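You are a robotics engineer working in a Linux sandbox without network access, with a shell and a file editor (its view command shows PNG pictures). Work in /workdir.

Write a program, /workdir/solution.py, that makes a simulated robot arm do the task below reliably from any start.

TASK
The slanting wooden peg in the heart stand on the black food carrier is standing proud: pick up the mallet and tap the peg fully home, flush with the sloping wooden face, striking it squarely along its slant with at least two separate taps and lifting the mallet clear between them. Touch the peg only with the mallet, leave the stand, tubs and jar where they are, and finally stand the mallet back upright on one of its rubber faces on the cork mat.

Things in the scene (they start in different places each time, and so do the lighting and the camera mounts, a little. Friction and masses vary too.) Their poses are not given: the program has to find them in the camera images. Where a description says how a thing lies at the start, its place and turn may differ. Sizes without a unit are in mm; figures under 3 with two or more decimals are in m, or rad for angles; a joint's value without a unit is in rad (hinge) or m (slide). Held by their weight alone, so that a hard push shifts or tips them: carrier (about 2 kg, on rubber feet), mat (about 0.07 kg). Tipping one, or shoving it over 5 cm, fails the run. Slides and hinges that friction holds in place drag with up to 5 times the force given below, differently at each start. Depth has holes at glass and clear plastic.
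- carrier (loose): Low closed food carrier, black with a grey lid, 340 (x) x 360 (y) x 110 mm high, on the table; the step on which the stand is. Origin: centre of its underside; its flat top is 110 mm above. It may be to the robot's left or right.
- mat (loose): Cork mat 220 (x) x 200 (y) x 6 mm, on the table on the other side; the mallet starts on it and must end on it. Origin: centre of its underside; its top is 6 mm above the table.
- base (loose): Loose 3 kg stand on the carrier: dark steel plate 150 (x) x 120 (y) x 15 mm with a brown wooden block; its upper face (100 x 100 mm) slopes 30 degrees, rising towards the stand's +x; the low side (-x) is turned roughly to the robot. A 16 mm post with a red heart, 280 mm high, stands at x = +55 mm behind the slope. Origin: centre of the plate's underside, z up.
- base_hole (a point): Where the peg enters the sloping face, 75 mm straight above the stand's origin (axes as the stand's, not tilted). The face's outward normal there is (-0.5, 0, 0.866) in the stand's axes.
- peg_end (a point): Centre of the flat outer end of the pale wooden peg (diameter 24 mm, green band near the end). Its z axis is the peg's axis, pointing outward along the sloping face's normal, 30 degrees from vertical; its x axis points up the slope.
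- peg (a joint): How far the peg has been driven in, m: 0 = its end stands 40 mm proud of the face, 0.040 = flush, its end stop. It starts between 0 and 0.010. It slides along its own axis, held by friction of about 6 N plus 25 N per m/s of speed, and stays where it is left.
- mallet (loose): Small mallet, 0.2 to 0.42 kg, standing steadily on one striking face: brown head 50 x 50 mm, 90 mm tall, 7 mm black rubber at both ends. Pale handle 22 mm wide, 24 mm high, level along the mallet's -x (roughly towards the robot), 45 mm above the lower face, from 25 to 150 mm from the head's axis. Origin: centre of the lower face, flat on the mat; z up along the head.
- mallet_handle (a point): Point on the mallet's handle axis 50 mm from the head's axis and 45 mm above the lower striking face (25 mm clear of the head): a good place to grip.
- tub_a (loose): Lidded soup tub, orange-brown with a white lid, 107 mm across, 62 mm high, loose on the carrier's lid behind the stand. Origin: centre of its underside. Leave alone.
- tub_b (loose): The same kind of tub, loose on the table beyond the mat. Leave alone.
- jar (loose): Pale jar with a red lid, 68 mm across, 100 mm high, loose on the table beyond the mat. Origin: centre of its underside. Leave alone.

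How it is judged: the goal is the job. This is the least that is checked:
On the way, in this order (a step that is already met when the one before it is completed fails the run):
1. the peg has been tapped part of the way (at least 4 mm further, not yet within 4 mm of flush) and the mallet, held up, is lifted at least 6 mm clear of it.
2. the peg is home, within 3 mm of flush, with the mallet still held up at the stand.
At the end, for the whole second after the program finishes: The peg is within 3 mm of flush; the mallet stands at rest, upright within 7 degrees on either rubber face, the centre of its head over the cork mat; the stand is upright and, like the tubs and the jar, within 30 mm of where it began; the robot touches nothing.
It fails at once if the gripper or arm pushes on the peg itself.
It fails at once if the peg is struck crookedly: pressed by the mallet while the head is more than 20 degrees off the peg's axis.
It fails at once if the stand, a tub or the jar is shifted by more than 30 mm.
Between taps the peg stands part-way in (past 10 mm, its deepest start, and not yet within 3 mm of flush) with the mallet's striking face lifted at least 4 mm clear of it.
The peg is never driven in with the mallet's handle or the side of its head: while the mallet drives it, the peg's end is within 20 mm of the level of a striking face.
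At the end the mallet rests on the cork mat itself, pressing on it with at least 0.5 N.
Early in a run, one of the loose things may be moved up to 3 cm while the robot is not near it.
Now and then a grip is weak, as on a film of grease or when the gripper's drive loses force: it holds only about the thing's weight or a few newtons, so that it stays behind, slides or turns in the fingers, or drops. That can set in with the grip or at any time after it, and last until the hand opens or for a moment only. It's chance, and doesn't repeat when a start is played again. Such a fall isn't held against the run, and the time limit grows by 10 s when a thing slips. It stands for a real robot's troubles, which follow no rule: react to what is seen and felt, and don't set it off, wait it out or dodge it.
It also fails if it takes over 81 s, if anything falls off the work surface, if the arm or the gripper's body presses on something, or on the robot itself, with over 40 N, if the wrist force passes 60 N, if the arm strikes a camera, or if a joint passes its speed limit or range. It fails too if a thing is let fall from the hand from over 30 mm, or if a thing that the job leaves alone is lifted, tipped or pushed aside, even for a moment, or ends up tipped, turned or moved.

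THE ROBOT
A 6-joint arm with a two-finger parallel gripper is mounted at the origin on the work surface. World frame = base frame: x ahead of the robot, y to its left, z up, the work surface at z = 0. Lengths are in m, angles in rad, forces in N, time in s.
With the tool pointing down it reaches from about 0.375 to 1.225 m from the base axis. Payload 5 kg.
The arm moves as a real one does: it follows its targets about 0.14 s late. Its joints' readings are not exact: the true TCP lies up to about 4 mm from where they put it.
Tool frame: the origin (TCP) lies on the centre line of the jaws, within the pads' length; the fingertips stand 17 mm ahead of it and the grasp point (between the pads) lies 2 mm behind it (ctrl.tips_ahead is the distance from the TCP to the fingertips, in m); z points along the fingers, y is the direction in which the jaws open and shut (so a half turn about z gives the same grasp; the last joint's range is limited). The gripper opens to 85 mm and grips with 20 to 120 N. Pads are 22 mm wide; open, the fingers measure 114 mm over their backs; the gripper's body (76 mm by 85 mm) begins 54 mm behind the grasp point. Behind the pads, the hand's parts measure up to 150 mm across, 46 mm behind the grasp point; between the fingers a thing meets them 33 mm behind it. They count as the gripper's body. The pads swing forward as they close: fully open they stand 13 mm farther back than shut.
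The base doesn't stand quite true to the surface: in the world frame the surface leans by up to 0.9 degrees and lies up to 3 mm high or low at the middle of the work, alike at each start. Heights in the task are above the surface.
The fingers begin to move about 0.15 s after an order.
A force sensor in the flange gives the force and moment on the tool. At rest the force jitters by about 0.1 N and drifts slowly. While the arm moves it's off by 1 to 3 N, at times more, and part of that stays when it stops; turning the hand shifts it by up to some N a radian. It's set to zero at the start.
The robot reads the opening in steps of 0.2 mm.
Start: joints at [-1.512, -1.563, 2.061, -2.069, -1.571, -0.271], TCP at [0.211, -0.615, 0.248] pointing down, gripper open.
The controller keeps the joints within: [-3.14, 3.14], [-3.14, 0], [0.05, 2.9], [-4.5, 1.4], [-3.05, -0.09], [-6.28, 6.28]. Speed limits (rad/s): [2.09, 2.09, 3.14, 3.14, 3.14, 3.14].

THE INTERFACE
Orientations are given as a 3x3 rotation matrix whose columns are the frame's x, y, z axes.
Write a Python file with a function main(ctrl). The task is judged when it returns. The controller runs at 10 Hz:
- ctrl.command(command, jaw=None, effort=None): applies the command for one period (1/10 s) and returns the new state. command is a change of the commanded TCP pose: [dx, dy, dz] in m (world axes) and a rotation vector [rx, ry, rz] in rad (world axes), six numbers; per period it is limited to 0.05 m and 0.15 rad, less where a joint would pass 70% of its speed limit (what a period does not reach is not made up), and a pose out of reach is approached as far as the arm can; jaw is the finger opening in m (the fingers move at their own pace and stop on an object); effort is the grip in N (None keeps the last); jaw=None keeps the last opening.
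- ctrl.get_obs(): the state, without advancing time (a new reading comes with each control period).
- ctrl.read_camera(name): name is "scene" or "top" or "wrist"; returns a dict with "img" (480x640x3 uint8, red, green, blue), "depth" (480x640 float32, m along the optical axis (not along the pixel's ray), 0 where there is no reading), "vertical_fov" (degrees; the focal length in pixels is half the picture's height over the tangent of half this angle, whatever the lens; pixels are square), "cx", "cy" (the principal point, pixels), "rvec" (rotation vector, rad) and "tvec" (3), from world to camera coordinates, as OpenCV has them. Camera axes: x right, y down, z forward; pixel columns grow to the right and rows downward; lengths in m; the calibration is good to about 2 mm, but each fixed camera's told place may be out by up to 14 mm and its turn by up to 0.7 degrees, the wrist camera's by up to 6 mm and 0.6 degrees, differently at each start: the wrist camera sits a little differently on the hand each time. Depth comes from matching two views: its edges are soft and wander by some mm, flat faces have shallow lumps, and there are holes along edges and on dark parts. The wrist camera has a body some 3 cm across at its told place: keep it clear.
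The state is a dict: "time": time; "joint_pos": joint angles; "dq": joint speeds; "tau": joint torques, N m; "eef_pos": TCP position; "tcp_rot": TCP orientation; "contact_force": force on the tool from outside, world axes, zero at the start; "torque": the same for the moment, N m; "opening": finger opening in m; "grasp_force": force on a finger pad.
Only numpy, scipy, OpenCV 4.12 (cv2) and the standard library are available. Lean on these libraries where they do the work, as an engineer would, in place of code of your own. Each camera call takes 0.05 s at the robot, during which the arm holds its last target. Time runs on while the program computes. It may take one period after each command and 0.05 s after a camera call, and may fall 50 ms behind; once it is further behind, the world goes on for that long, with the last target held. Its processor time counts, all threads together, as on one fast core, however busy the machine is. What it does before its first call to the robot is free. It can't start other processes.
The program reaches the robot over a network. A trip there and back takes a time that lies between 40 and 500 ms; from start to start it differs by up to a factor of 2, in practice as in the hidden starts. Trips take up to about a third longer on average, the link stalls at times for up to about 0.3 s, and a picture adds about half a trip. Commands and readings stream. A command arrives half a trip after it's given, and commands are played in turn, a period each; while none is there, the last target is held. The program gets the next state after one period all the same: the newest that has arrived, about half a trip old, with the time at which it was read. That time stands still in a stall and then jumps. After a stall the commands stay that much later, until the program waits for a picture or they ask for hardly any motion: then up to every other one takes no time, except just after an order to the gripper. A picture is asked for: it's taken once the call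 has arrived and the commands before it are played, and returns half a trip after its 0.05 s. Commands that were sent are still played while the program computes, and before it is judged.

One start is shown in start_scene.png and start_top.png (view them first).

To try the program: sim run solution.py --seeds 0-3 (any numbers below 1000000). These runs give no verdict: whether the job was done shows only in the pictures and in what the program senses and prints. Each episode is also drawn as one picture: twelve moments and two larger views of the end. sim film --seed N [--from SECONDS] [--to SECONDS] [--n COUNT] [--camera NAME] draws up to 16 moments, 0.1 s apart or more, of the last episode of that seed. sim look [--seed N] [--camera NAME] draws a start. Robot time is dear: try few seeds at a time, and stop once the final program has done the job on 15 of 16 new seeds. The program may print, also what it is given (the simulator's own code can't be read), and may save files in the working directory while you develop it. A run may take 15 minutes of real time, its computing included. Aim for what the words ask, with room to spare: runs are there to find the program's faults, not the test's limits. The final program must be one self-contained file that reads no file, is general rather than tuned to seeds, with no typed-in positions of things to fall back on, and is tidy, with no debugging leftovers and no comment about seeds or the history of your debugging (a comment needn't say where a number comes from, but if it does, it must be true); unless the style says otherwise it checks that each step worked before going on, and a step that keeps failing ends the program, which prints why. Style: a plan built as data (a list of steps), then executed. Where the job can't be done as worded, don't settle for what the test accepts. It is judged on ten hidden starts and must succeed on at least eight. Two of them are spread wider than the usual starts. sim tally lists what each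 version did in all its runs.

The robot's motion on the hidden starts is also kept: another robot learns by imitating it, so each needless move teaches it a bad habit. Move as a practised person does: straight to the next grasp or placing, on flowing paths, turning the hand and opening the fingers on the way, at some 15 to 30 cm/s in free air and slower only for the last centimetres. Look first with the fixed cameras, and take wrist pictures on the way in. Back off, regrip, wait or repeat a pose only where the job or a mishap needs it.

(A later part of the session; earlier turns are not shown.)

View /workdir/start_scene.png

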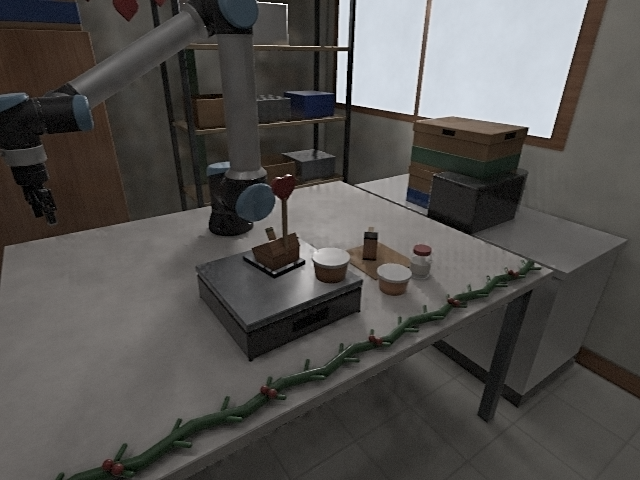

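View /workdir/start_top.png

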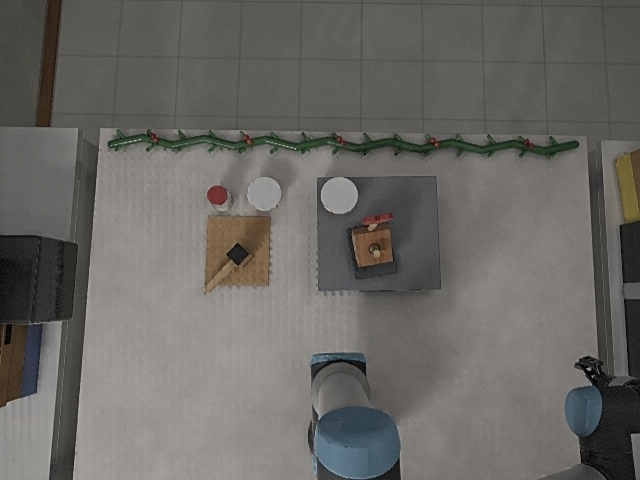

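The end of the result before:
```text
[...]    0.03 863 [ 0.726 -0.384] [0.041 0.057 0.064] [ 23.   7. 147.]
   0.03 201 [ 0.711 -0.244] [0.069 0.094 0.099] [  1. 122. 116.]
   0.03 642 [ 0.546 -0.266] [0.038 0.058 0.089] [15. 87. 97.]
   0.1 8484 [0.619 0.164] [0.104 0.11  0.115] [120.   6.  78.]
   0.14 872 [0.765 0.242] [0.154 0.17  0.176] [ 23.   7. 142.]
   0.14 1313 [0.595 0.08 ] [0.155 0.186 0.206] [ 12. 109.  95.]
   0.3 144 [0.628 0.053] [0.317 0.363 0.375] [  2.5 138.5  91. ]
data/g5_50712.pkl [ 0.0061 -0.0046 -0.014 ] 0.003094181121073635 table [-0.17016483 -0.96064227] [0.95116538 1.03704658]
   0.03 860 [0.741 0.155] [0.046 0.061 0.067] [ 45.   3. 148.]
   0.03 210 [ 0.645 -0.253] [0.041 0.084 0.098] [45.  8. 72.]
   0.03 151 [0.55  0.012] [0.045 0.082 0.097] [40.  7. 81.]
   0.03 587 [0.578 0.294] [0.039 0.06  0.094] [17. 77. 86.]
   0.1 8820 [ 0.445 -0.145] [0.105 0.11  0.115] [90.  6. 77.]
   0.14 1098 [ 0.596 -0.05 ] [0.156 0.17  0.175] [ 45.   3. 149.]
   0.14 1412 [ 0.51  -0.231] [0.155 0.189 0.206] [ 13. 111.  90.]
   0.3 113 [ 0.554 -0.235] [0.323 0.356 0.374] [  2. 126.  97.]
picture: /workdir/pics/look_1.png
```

```bash
cd /workdir; cat > kin.py <<'E'
import numpy as np
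from scipy.optimize import least_squares
from scipy.spatial.transform import Rotation as Ro
d=[.1807,0,0,.17415,.11985,.11655];a=[0,-.6127,-.57155,0,0,0];al=[np.pi/2,0,0,np.pi/2,-np.pi/2,0]
def fk(q,all=False):
    T=np.diag([-1.,-1,1,1]);o=[]
    for i in range(6):
        c,s,ca,sa=np.cos(q[i]),np.sin(q[i]),np.cos(al[i]),np.sin(al[i])
        T=T@np.array([[c,-s*ca,s*sa,a[i]*c],[s,c*ca,-c*sa,a[i]*s],[0,sa,ca,d[i]],[0,0,0,1]]);o.append(T)
    return o if all else T
q0=np.array([-1.512,-1.5633,2.0612,-2.0688,-1.5708,-.271])
T0=np.eye(4);T0[:3,:3]=[[.32385,-.9461,0],[-.9461,-.32385,0],[0,0,-1]];T0[:3,3]=[.2105,-.615,.24834]
X=np.linalg.inv(fk(q0))@T0
def ik(p,R,q=q0):
    f=lambda q:(lambda T:np.r_[T[:3,3]-p,.3*Ro.from_matrix(T[:3,:3]@R.T).as_rotvec()])(fk(q)@X)
    r=least_squares(f,q);return r.x,r.cost
if __name__=='__main__':
    print(fk(q0).round(3),X.round(3))
    D=np.diag([1.,-1,-1])
    print(ik([.375,0,.05],D,q0+[1.2,0,0,0,0,0]))
    for x,y,yaw in((.6,.2,0),(.49,.23,.5),(.5,0,0),(.45,.1,.2),(.45,.1,-.5),(.45,.1,.6),(.42,.1,0)):
      for up in(0,.08):
        M=Ro.from_euler('ZY',[yaw,-np.pi/6]).as_matrix()
        p=np.array([x,y,.185])+M@[-.05,0,.045+up]
        q,c=ik(p,M@D,q0+[1.2,0,0,0,0,0]);print(x,y,yaw,q.round(2),round(c,6),[T[:3,3].round(2) for T in fk(q,1)[2:5]])
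E
python3 kin.py
```

```text
[[-0.946 -0.324  0.     0.211]
 [-0.324  0.946 -0.    -0.615]
 [ 0.    -0.    -1.     0.404]
 [ 0.     0.     0.     1.   ]] [[-0.     1.    -0.     0.   ]
 [-1.    -0.     0.     0.   ]
 [ 0.     0.     1.     0.156]
 [ 0.     0.     0.     1.   ]]
(array([-0.48232274, -1.78491288,  2.71246317, -2.49844875, -1.57077817,
       -0.48232037]), np.float64(6.811802195899756e-20))
0.6 0.2 0 [ 0.06 -1.72  2.52 -2.9  -1.6   0.06] 0.0 [array([0.31, 0.02, 0.37]), array([0.29, 0.19, 0.37]), array([0.4 , 0.2 , 0.43])]
0.6 0.2 0 [ 0.07 -1.92  2.5  -2.67 -1.61  0.06] 0.0 [array([0.27, 0.02, 0.44]), array([0.25, 0.19, 0.44]), array([0.36, 0.2 , 0.5 ])]
0.49 0.23 0.5 [-0.13 -2.03  2.68 -2.66 -1.27 -0.57] 0.0 [array([ 0.18, -0.02,  0.38]), array([0.21, 0.15, 0.38]), array([0.31, 0.13, 0.43])]
0.49 0.23 0.5 [-0.23 -2.3   2.62 -2.3  -1.23 -0.66] 0.0 [array([ 0.13, -0.03,  0.46]), array([0.17, 0.14, 0.46]), array([0.28, 0.11, 0.5 ])]
0.5 0 0 [-0.62 -2.19  2.73 -2.55 -1.27 -0.56] 0.0 [array([ 0.11, -0.08,  0.38]), array([0.21, 0.06, 0.38]), array([0.3 , 0.  , 0.43])]
0.5 0 0 [-0.74 -2.48  2.66 -2.15 -1.23 -0.67] 0.0 [array([ 0.06, -0.05,  0.46]), array([0.18, 0.07, 0.46]), array([0.26, 0.  , 0.5 ])]
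0.45 0.1 0.2 [-0.5  -2.39  2.77 -2.37 -1.24 -0.63] 0.0 [array([ 0.07, -0.04,  0.39]), array([0.16, 0.11, 0.39]), array([0.25, 0.06, 0.43])]
0.45 0.1 0.2 [-0.68 -2.69  2.66 -1.9  -1.18 -0.81] 0.0 [array([ 0.02, -0.01,  0.46]), array([0.13, 0.12, 0.46]), array([0.21, 0.05, 0.5 ])]
0.45 0.1 -0.5 [ 0.08 -2.04  2.69 -2.67 -1.85  0.52] 0.0 [array([0.18, 0.01, 0.38]), array([0.17, 0.19, 0.38]), array([0.27, 0.2 , 0.43])]
0.45 0.1 -0.5 [ 0.16 -2.22  2.6  -2.39 -1.88  0.6 ] 0.0 [array([0.16, 0.03, 0.45]), array([0.13, 0.2 , 0.45]), array([0.24, 0.22, 0.5 ])]
0.45 0.1 0.6 [-0.71 -2.35  2.71 -2.08 -1.07 -1.27] 0.0 [array([ 0.08, -0.07,  0.42]), array([0.19, 0.06, 0.42]), array([ 0.28, -0.01,  0.43])]
0.45 0.1 0.6 [-0.9  -2.55  2.59 -1.65 -1.05 -1.49] 0.0 [array([ 0.04, -0.05,  0.5 ]), array([0.18, 0.06, 0.5 ]), array([ 0.25, -0.04,  0.5 ])]
0.42 0.1 0 [-0.38 -2.48  2.8  -2.38 -1.38 -0.33] 0.0 [array([ 0.06, -0.02,  0.38]), array([0.12, 0.14, 0.38]), array([0.22, 0.1 , 0.43])]
0.42 0.1 0 [-0.51 -2.76  2.69 -1.96 -1.33 -0.45] 0.0 [array([ 0.  , -0.  ,  0.45]), array([0.08, 0.15, 0.45]), array([0.18, 0.1 , 0.5 ])]
```

```bash
cd /workdir; cat > motion.py <<'E'
import cv2
import numpy as np
from scipy import ndimage
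from scipy.optimize import least_squares
from scipy.spatial.transform import Rotation, Slerp
PERIOD=.1
class Pose:
    def __init__(self, p=(0, 0, 0), R=np.eye(3)):
        self.p, self.R = np.array(p, float), np.array(R, float)
    def __matmul__(self, o):
        return Pose(self.p + self.R @ o.p, self.R @ o.R)
    def inv(self):
        return Pose(-self.R.T @ self.p, self.R.T)
    def world(self, x): return np.asarray(x) @ self.R.T + self.p
    def local(self, x): return (np.asarray(x) - self.p) @ self.R
def turn(axes, angles): return Rotation.from_euler(axes, angles).as_matrix()
def trajectory(keys, speed=.28, accel=.7, creep=0., blend=.08):
    pts = np.array([[*k.p, i] for i, k in enumerate(keys)])
    knots = [pts[:1]]
    t = np.linspace(0, 1, 15)[:, None]
    for a, b, c in zip(pts, pts[1:], pts[2:]):
        ends = [b + (e - b) * min(.5, blend / (np.linalg.norm((e - b)[:3]) + 1e-9)) for e in (a, c)]
        knots.append((1 - t) ** 2 * ends[0] + 2 * t * (1 - t) * b + t ** 2 * ends[1])
    knots = np.vstack(knots + [pts[-1:]])
    u = np.linspace(0, len(keys) - 1, 120 * len(keys))
    p = np.column_stack([np.interp(u, knots[:, 3], knots[:, i]) for i in range(3)])
    slerp = Slerp(pts[:, 3], Rotation.from_matrix([k.R for k in keys]))
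    rot = slerp(u)
    wrist = p - .273 * rot.as_matrix()[:, :, 2]
    pan = np.unwrap(np.arctan2(wrist[:, 1], wrist[:, 0])) - np.arcsin(np.clip(.174 / np.hypot(*wrist[:, :2].T), 0, 1))
    ds = np.max([np.linalg.norm(np.diff(p, axis=0), axis=1), .3 * (rot[1:] * rot[:-1].inv()).magnitude(), .27 * abs(np.diff(pan))], axis=0) + 1e-9
    s = np.r_[0, np.cumsum(ds)]
    left = s[-1] - s
    v = np.minimum(speed, np.sqrt(2 * accel * np.minimum(s, left)))
    if creep: v = np.minimum(v, np.sqrt(.04 ** 2 + 2 * accel * np.maximum(left - creep, 0)))
    times = np.r_[0, np.cumsum(2 * ds / (v[1:] + v[:-1] + 1e-12))]
    at = np.interp(np.linspace(0, times[-1], int(np.ceil(times[-1] / PERIOD)) + 1)[1:], times, u)
    return [Pose([np.interp(a, u, p[:, i]) for i in range(3)], R) for a, R in zip(at, slerp(at).as_matrix())]
class Arm:
    def __init__(s,ctrl):
        s.ctrl=ctrl;s.obs=ctrl.get_obs();s.pose=Pose(s.obs['eef_pos'],s.obs['tcp_rot'])
    def step(s,pose=None,jaw=None,effort=None):
        pose=pose or s.pose
        s.obs=s.ctrl.command(np.r_[pose.p-s.pose.p,Rotation.from_matrix(pose.R@s.pose.R.T).as_rotvec()],jaw,effort);s.pose=pose
    def move(s,keys,jaw=None,**k):
        for p in trajectory([s.pose]+keys,**k): s.step(p,jaw)
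def cloud(c):
    R=cv2.Rodrigues(c['rvec'])[0]
    fl=240/np.tan(np.radians(c['vertical_fov']/2))
    v,u=np.mgrid[:480,:640];z=c['depth']
    return (np.stack([(u-c['cx'])/fl*z,(v-c['cy'])/fl*z,z],-1)-c['tvec'])@R
def coarse(c):
    P=cloud(c);z=c['depth']
    Q=P[(z>0)&(abs(P[...,2])<.04)&(P[...,0]>.15)&(P[...,0]<1)&(abs(P[...,1])<.65)][::9]
    for t in (.02,.01,.006,.006):
        k=np.linalg.lstsq(np.c_[Q[:,:2],np.ones(len(Q))],Q[:,2],rcond=None)[0]
        r=Q[:,2]-Q[:,:2]@k[:2]-k[2];Q=Q[abs(r)<t]
    H=P[...,2]-P[...,:2]@k[:2]-k[2]
    hsv=cv2.cvtColor(c['img'],cv2.COLOR_RGB2HSV)
    ok=(z>0)&(P[...,0]>.3)&(P[...,0]<1)&(abs(P[...,1])<.65)
    wood=(hsv[...,0]>6)&(hsv[...,0]<25)&(hsv[...,1]>60)
    def best(m):
        l,n=ndimage.label(m);return l==1+np.argmax(ndimage.sum(wood,l,range(1,n+1)))
    s=best(ok&(H>.03)&(H<.1));head=P[s&(H>.08)].mean(0);d=head-P[s&wood&(H<.07)].mean(0)
    mal=Pose([*head[:2],.006],turn('z',np.arctan2(d[1],d[0])))
    s=best(ok&(H>.15)&(H<.23)&wood);Q=P[s]
    k=np.linalg.lstsq(np.c_[Q[:,:2],np.ones(len(Q))],Q[:,2],rcond=None)[0]
    return mal,Pose([*Q.mean(0)[:2],.11],turn('z',np.arctan2(k[1],k[0])))
DOWN=np.diag([1.,-1,-1])
E
cat > rec.py <<'E'

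import pickle as _pk, os as _os, traceback as _tb
class _Rec:
    def __init__(s,c): s.c=c; s.log=[]; s.pics=[]; s.tips_ahead=c.tips_ahead
    def get_obs(s): return s.c.get_obs()
    def command(s,cmd,jaw=None,effort=None):
        o=s.c.command(cmd,jaw,effort); s.log.append((np.array(cmd),jaw,o)); return o
    def read_camera(s,n):
        r=s.c.read_camera(n); s.pics.append((n,len(s.log),r,s.c.get_obs())); return r
_main=main
def main(ctrl):
    r=_Rec(ctrl)
    try: _main(r)
    except Exception: print(_tb.format_exc())
    f='data/r%s_%d.pkl'%(TAG,int(abs(r.pics[0][2]['tvec'][0])*1e6)); print(f)
    _pk.dump((r.log,r.pics),open(f,'wb'))
E
cat > e1.py <<'E'
TAG='a'
def main(ctrl):
    arm=Arm(ctrl);mal,st=coarse(ctrl.read_camera('top'));print(mal.p,mal.R[:2,0],st.p,st.R[:2,0])
    G=Pose([-.052,0,.045],DOWN)
    look=mal@G;look.p[2]+=.13
    arm.move([Pose([.40,st.p[1],.36],look.R),Pose(look.p+[0,0,.12],look.R),look]);ctrl.read_camera('wrist');arm.step();arm.step();arm.step();ctrl.read_camera('wrist')
    a=st@Pose([-.09,0,.16],turn('y',-.3))@G
    arm.move([Pose(look.p+[0,0,.15],look.R),a]);arm.step();ctrl.read_camera('wrist')
    a=st@Pose([0,0,.075],turn('y',-np.pi/6))@Pose([0,0,.08])@G
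    arm.move([a]);arm.step();ctrl.read_camera('wrist')
E
cat motion.py e1.py rec.py > x.py; sim run x.py --seeds 0,3
```

```text
seed 0: ran (10.78 s, 0.05 s of it while the program computed)
  peaks (forces smoothed over 0.04 s; joint_speed as a share of its limit): {'wrist_N': 3.61, 'joint_speed': 0.41}
  printed:
    [ 0.50318506 -0.17218556  0.006     ] [ 0.88331972 -0.46877103] [0.49388929 0.23400539 0.11      ] [0.92755202 0.37369405]
    data/ra_44633.pkl
seed 3: ran (11.76 s, 0.08 s of it while the program computed)
  peaks (forces smoothed over 0.04 s; joint_speed as a share of its limit): {'wrist_N': 1.78, 'joint_speed': 0.4}
  printed:
    [0.60778212 0.29196587 0.006     ] [ 0.81364247 -0.58136558] [ 0.50781933 -0.25998539  0.11      ] [0.96785146 0.25152248]
    data/ra_43027.pkl
seed 0 drawn, picture: /workdir/pics/film_8_0.png
seed 3 drawn, picture: /workdir/pics/film_8_3.png
2 run
```

```bash
cd /workdir; cat > show.py <<'E'
import pickle,sys,cv2,numpy as np
from motion import cloud
rows=[]
for f in sys.argv[1:]:
    log,pics=pickle.load(open(f,'rb'))
    for n,i,c,o in pics:
        if n!='wrist':continue
        P=cloud(c);h=cv2.applyColorMap(np.clip((P[...,2]+.02)/.26*255,0,255).astype('u1'),cv2.COLORMAP_TURBO);h[c['depth']==0]=0
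        rows.append(np.vstack([c['img'][...,::-1],h]));print(i,o['time'],o['eef_pos'],c['tvec'],c['depth'][c['depth']>0].min())
rows=rows[1:4]+rows[5:8] if len(rows)==8 else rows
while len(rows)%3: rows.append(rows[0]*0)
cv2.imwrite('a.png',np.vstack([np.hstack(rows[i:i+3]) for i in range(0,len(rows),3)]))
E
python3 show.py data/ra*
```

View /workdir/a.png

View /workdir/pics/film_8_3.png

```text
45 5.0833 [0.56529302 0.32213047 0.1824916 ] [0.57712642 0.23771134 0.40697513] 0.058444776
48 5.6833 [0.56547093 0.32219528 0.18100091] [0.57737303 0.24039262 0.39904952] 0.058227263
81 9.2833 [ 0.35987412 -0.29811838  0.29761962] [-0.38944377  0.3096545   0.44468089] 0.05834104
89 10.375 [ 0.40344546 -0.28706587  0.26733034] [-0.39244274  0.40240933  0.34092847] 0.05843916
51 5.5167 [ 0.45710735 -0.14770725  0.18324809] [0.07058373 0.42913681 0.46812094] 0.062549196
54 6.025 [ 0.4572533  -0.14781158  0.18100108] [0.07050242 0.4318788  0.4602302 ] 0.062254626
76 8.4333 [0.35213821 0.17631576 0.29766096] [0.01951121 0.42504181 0.44607453] 0.061736878
84 9.4333 [0.3937542  0.19366353 0.26730629] [0.01940937 0.51866364 0.3162968 ] 0.062412288
```

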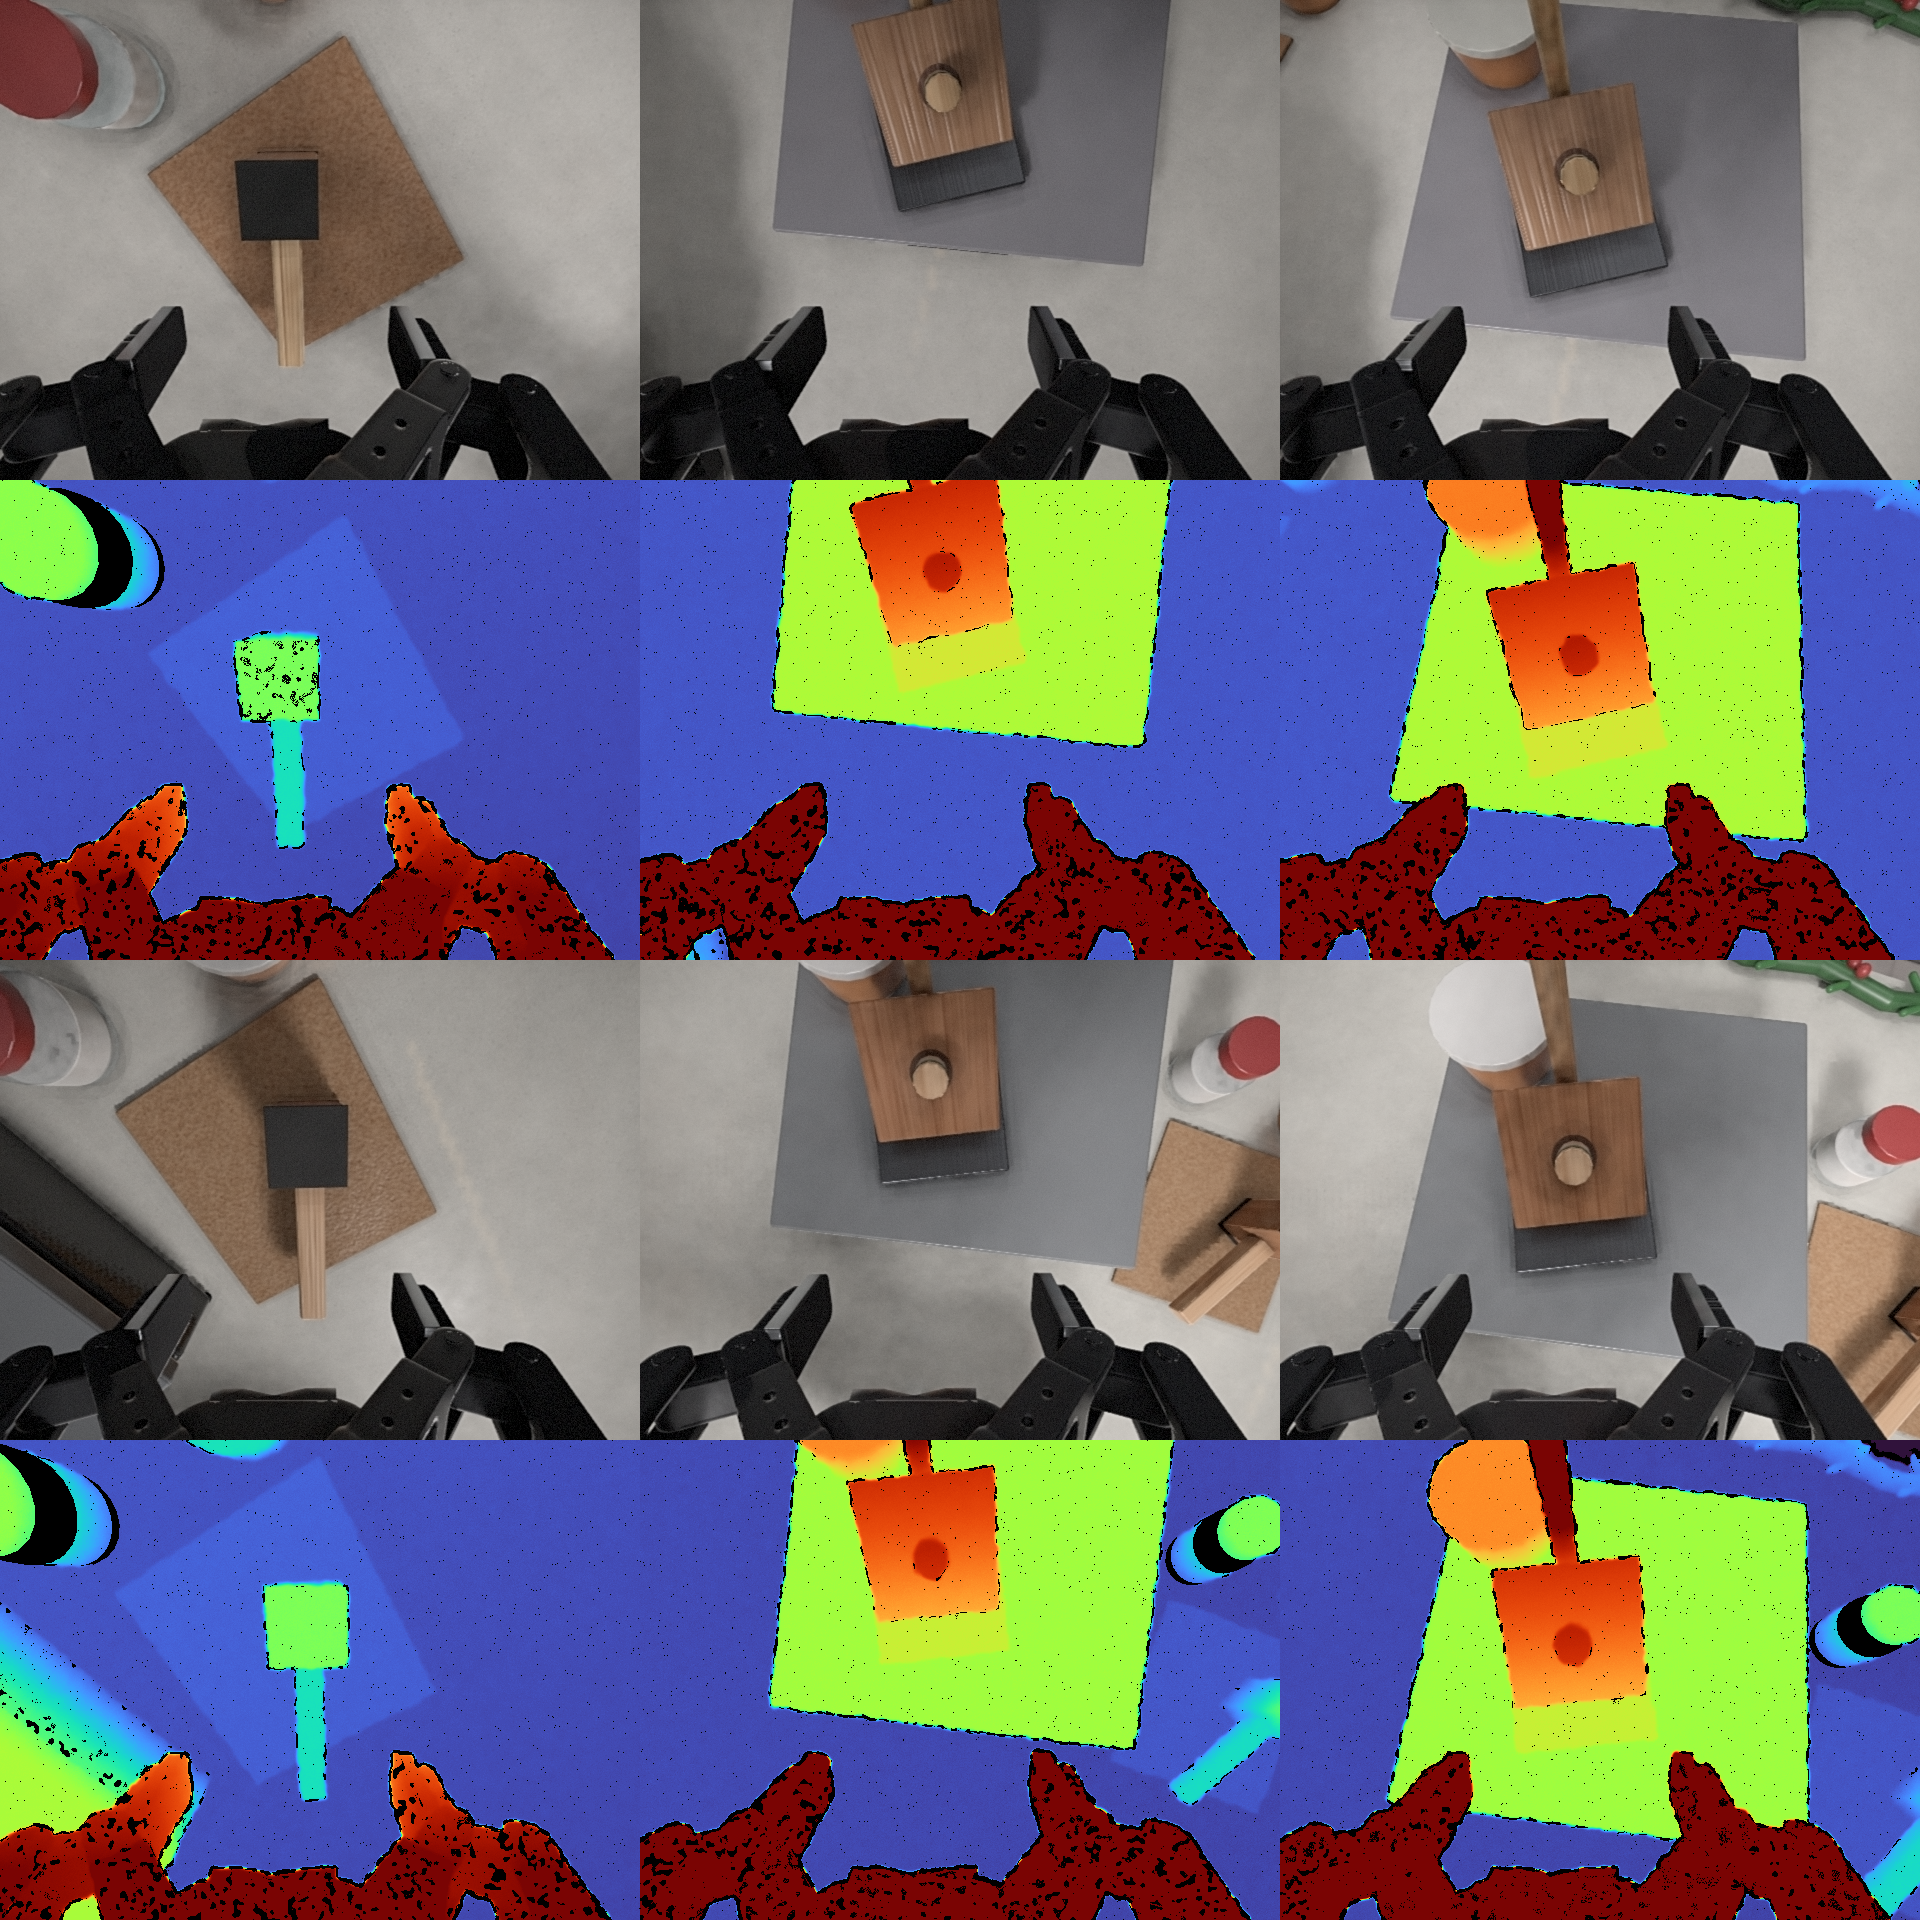

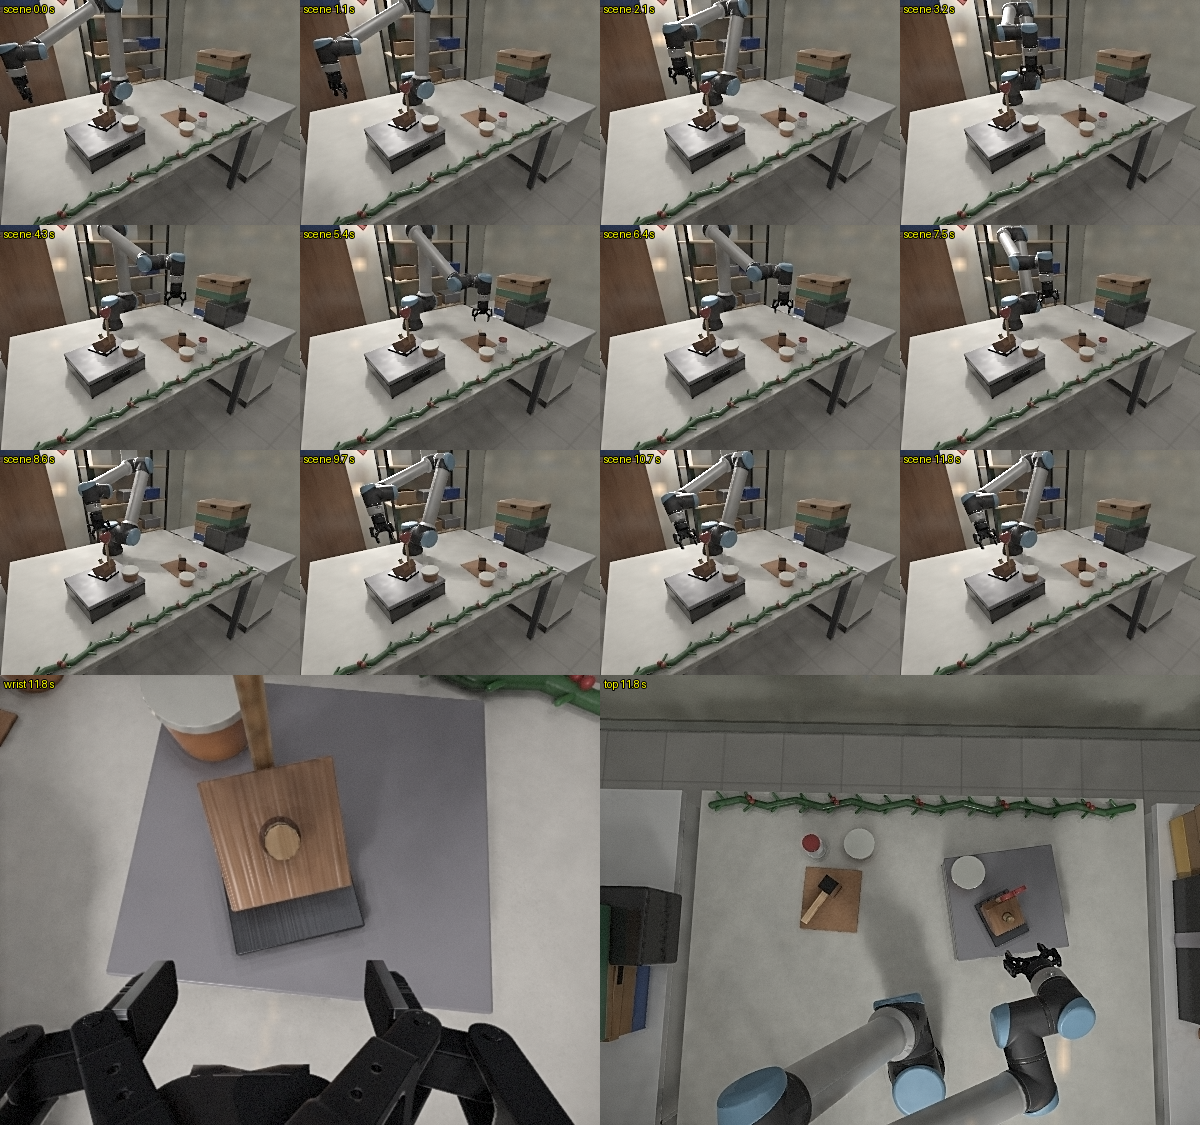

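```bash
cd /workdir; cat >> motion.py <<'E'
def plane(Q,tols):
    for t in tols:
        c=Q.mean(0);n=np.linalg.svd(Q-c,full_matrices=False)[2][2];n*=np.sign(n[2]);Q=Q[abs((Q-c)@n)<t]
    return c,n,Q
def rect(xy): return cv2.minAreaRect(xy.astype('f4'))
def fine_mallet(c,g):
    P=cloud(c)[c['depth']>0];L=g.local(P)
    T=P[(np.hypot(L[:,0],L[:,1])<.075)&(abs(L[:,2]-.09)<.012)]
    z=np.median(T[:,2]);T=T[abs(T[:,2]-z)<.002];r=rect(T[:,:2])
    Hh=P[(L[:,0]<-.06)&(L[:,0]>-.2)&(abs(L[:,1])<.05)&(abs(P[:,2]-z+.033)<.003)]
    d=np.array(r[0])-Hh.mean(0)[:2]
    print('head',r,z,np.median(Hh[:,2]))
    return Pose([*r[0],z-.09],turn('z',np.arctan2(d[1],d[0])))
def fine_stand(c,g):
    F=g@Pose([0,0,.075],turn('y',-np.pi/6))
    hsv=cv2.cvtColor(c['img'],cv2.COLOR_RGB2HSV);wood=(hsv[...,0]>4)&(hsv[...,0]<25)&(hsv[...,1]>50)
    A=cloud(c);P=A[(c['depth']>.14)&wood];L=F.local(P)
    Q=P[(abs(L[:,:2]).max(1)<.06)&(abs(L[:,2])<.018)]
    c0,n,Q=plane(Q,(.008,.004,.002,.0015,.0015))
    x=np.array([0,0,1])-n*n[2];x/=np.linalg.norm(x);F=Pose(c0,np.c_[x,np.cross(n,x),n]);L=F.local(P)
    E=L[(np.hypot(L[:,0],L[:,1])<.045)&(L[:,2]>.01)&(L[:,2]<.046)];h=np.median(E[:,2]);E=E[abs(E[:,2]-h)<.002]
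    print('face',n,np.degrees(np.arccos(n[2])),len(Q),rect(F.local(Q)[:,:2]),'peg',E.mean(0),len(E))
    return Pose(F.world([*E.mean(0)[:2],0]),F.R),h
E
cat > t.py <<'E'
from motion import *
import pickle,glob
np.set_printoptions(precision=4,suppress=True)
for f in sorted(glob.glob('data/ra*')):
    log,pics=pickle.load(open(f,'rb'));mal,st=coarse(pics[0][2])
    for i in(1,2):print(fine_mallet(pics[i][2],mal).p)
    for i in(3,4):print(fine_stand(pics[i][2],st)[0].p)
E
python3 t.py
cat > e2.py <<'E'
TAG='b'
def main(ctrl):
    np.set_printoptions(precision=4,suppress=True,linewidth=200)
    arm=Arm(ctrl);mal,st=coarse(ctrl.read_camera('top'))
    G=Pose([-.050,0,.043],DOWN)
    look=mal@G;look.p[2]+=.13
    arm.move([Pose([.40,st.p[1],.36],look.R),Pose(look.p+[0,0,.12],look.R),look],jaw=.06);arm.step()
    mal=fine_mallet(ctrl.read_camera('wrist'),mal)
    g=mal@G
    arm.move([Pose(g.p+[0,0,.06],g.R),g],creep=.01)
    for i in range(10):arm.step(jaw=0,effort=120)
    ctrl.read_camera('wrist')
    side=np.sign(mal.p[1]-st.p[1])
    a=st@Pose([-.09,.05*side,.14],turn('y',-.3))@G
    arm.move([Pose(g.p+[0,0,.22],g.R),a]);arm.step()
    F,h=fine_stand(ctrl.read_camera('wrist'),st)
    at=lambda z:F@Pose([0,0,z])@G
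    arm.move([at(h+.04),at(h+.02)]);arm.step();ctrl.read_camera('wrist')
    for z in(.02,.008,.001,-.002,-.005):
        arm.move([at(z)],speed=.08);arm.step();arm.step();arm.step()
        arm.move([at(max(z,0)+.02)]);arm.step();ctrl.read_camera('wrist')
    arm.move([at(.06),a]);arm.step();ctrl.read_camera('wrist')
    g=mal@G
    arm.move([Pose(g.p+[0,0,.22],g.R),Pose(g.p+[0,0,.003],g.R)],creep=.02)
    for i in range(10):arm.step(jaw=.06)
    _pk.dump((F.p,F.R,h),open('data/F%d.pkl'%int(1000*F.p[0]),'wb'));print(F.p)
E
cat motion.py e2.py rec.py > x.py
```

```text
head ((0.602502167224884, 0.31021061539649963), (0.04803560674190521, 0.05068424344062805), 54.225433349609375) 0.09797037401829709 0.06447382654028805
[0.6025 0.3102 0.008 ]
head ((0.6023208498954773, 0.30989494919776917), (0.0491165816783905, 0.05026095360517502), 55.60508346557617) 0.09789489051642734 0.06443936262185038
[0.6023 0.3099 0.0079]
face [-0.446  -0.2287  0.8653] 30.07877728085843 16398 ((-0.0029210075736045837, -0.0004776120185852051), (0.09807851910591125, 0.1027359887957573), 89.4756088256836) peg [-0.0043 -0.0002  0.0325] 887
[ 0.504  -0.2597  0.19  ]
face [-0.4432 -0.232   0.8659] 30.01423087109697 16567 ((0.0023556314408779144, -0.0004277229309082031), (0.09790870547294617, 0.11029385030269623), 89.87442779541016) peg [-0.0031 -0.0004  0.0325] 945
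[ 0.5032 -0.2595  0.1898]
head ((0.4939829707145691, -0.17508438229560852), (0.04822520166635513, 0.04967085272073746), 63.71293258666992) 0.09837531096759411 0.06485923152256191
[ 0.494  -0.1751  0.0084]
head ((0.4939628839492798, -0.17524634301662445), (0.048220936208963394, 0.04994819685816765), 63.280757904052734) 0.09840177855248584 0.06479072282357277
[ 0.494  -0.1752  0.0084]
face [-0.4437 -0.2358  0.8646] 30.167126353793112 14510 ((0.003412041813135147, 0.0004572533071041107), (0.09734119474887848, 0.1131582036614418), 89.01699829101562) peg [-0.0078 -0.0002  0.0332] 835
[0.4731 0.2286 0.1856]
face [-0.4417 -0.236   0.8656] 30.053486279925178 14987 ((0.0055391378700733185, 0.00047558173537254333), (0.09823697805404663, 0.11452646553516388), 89.67093658447266) peg [-0.0066  0.0008  0.033 ] 949
[0.4725 0.2292 0.1849]
```

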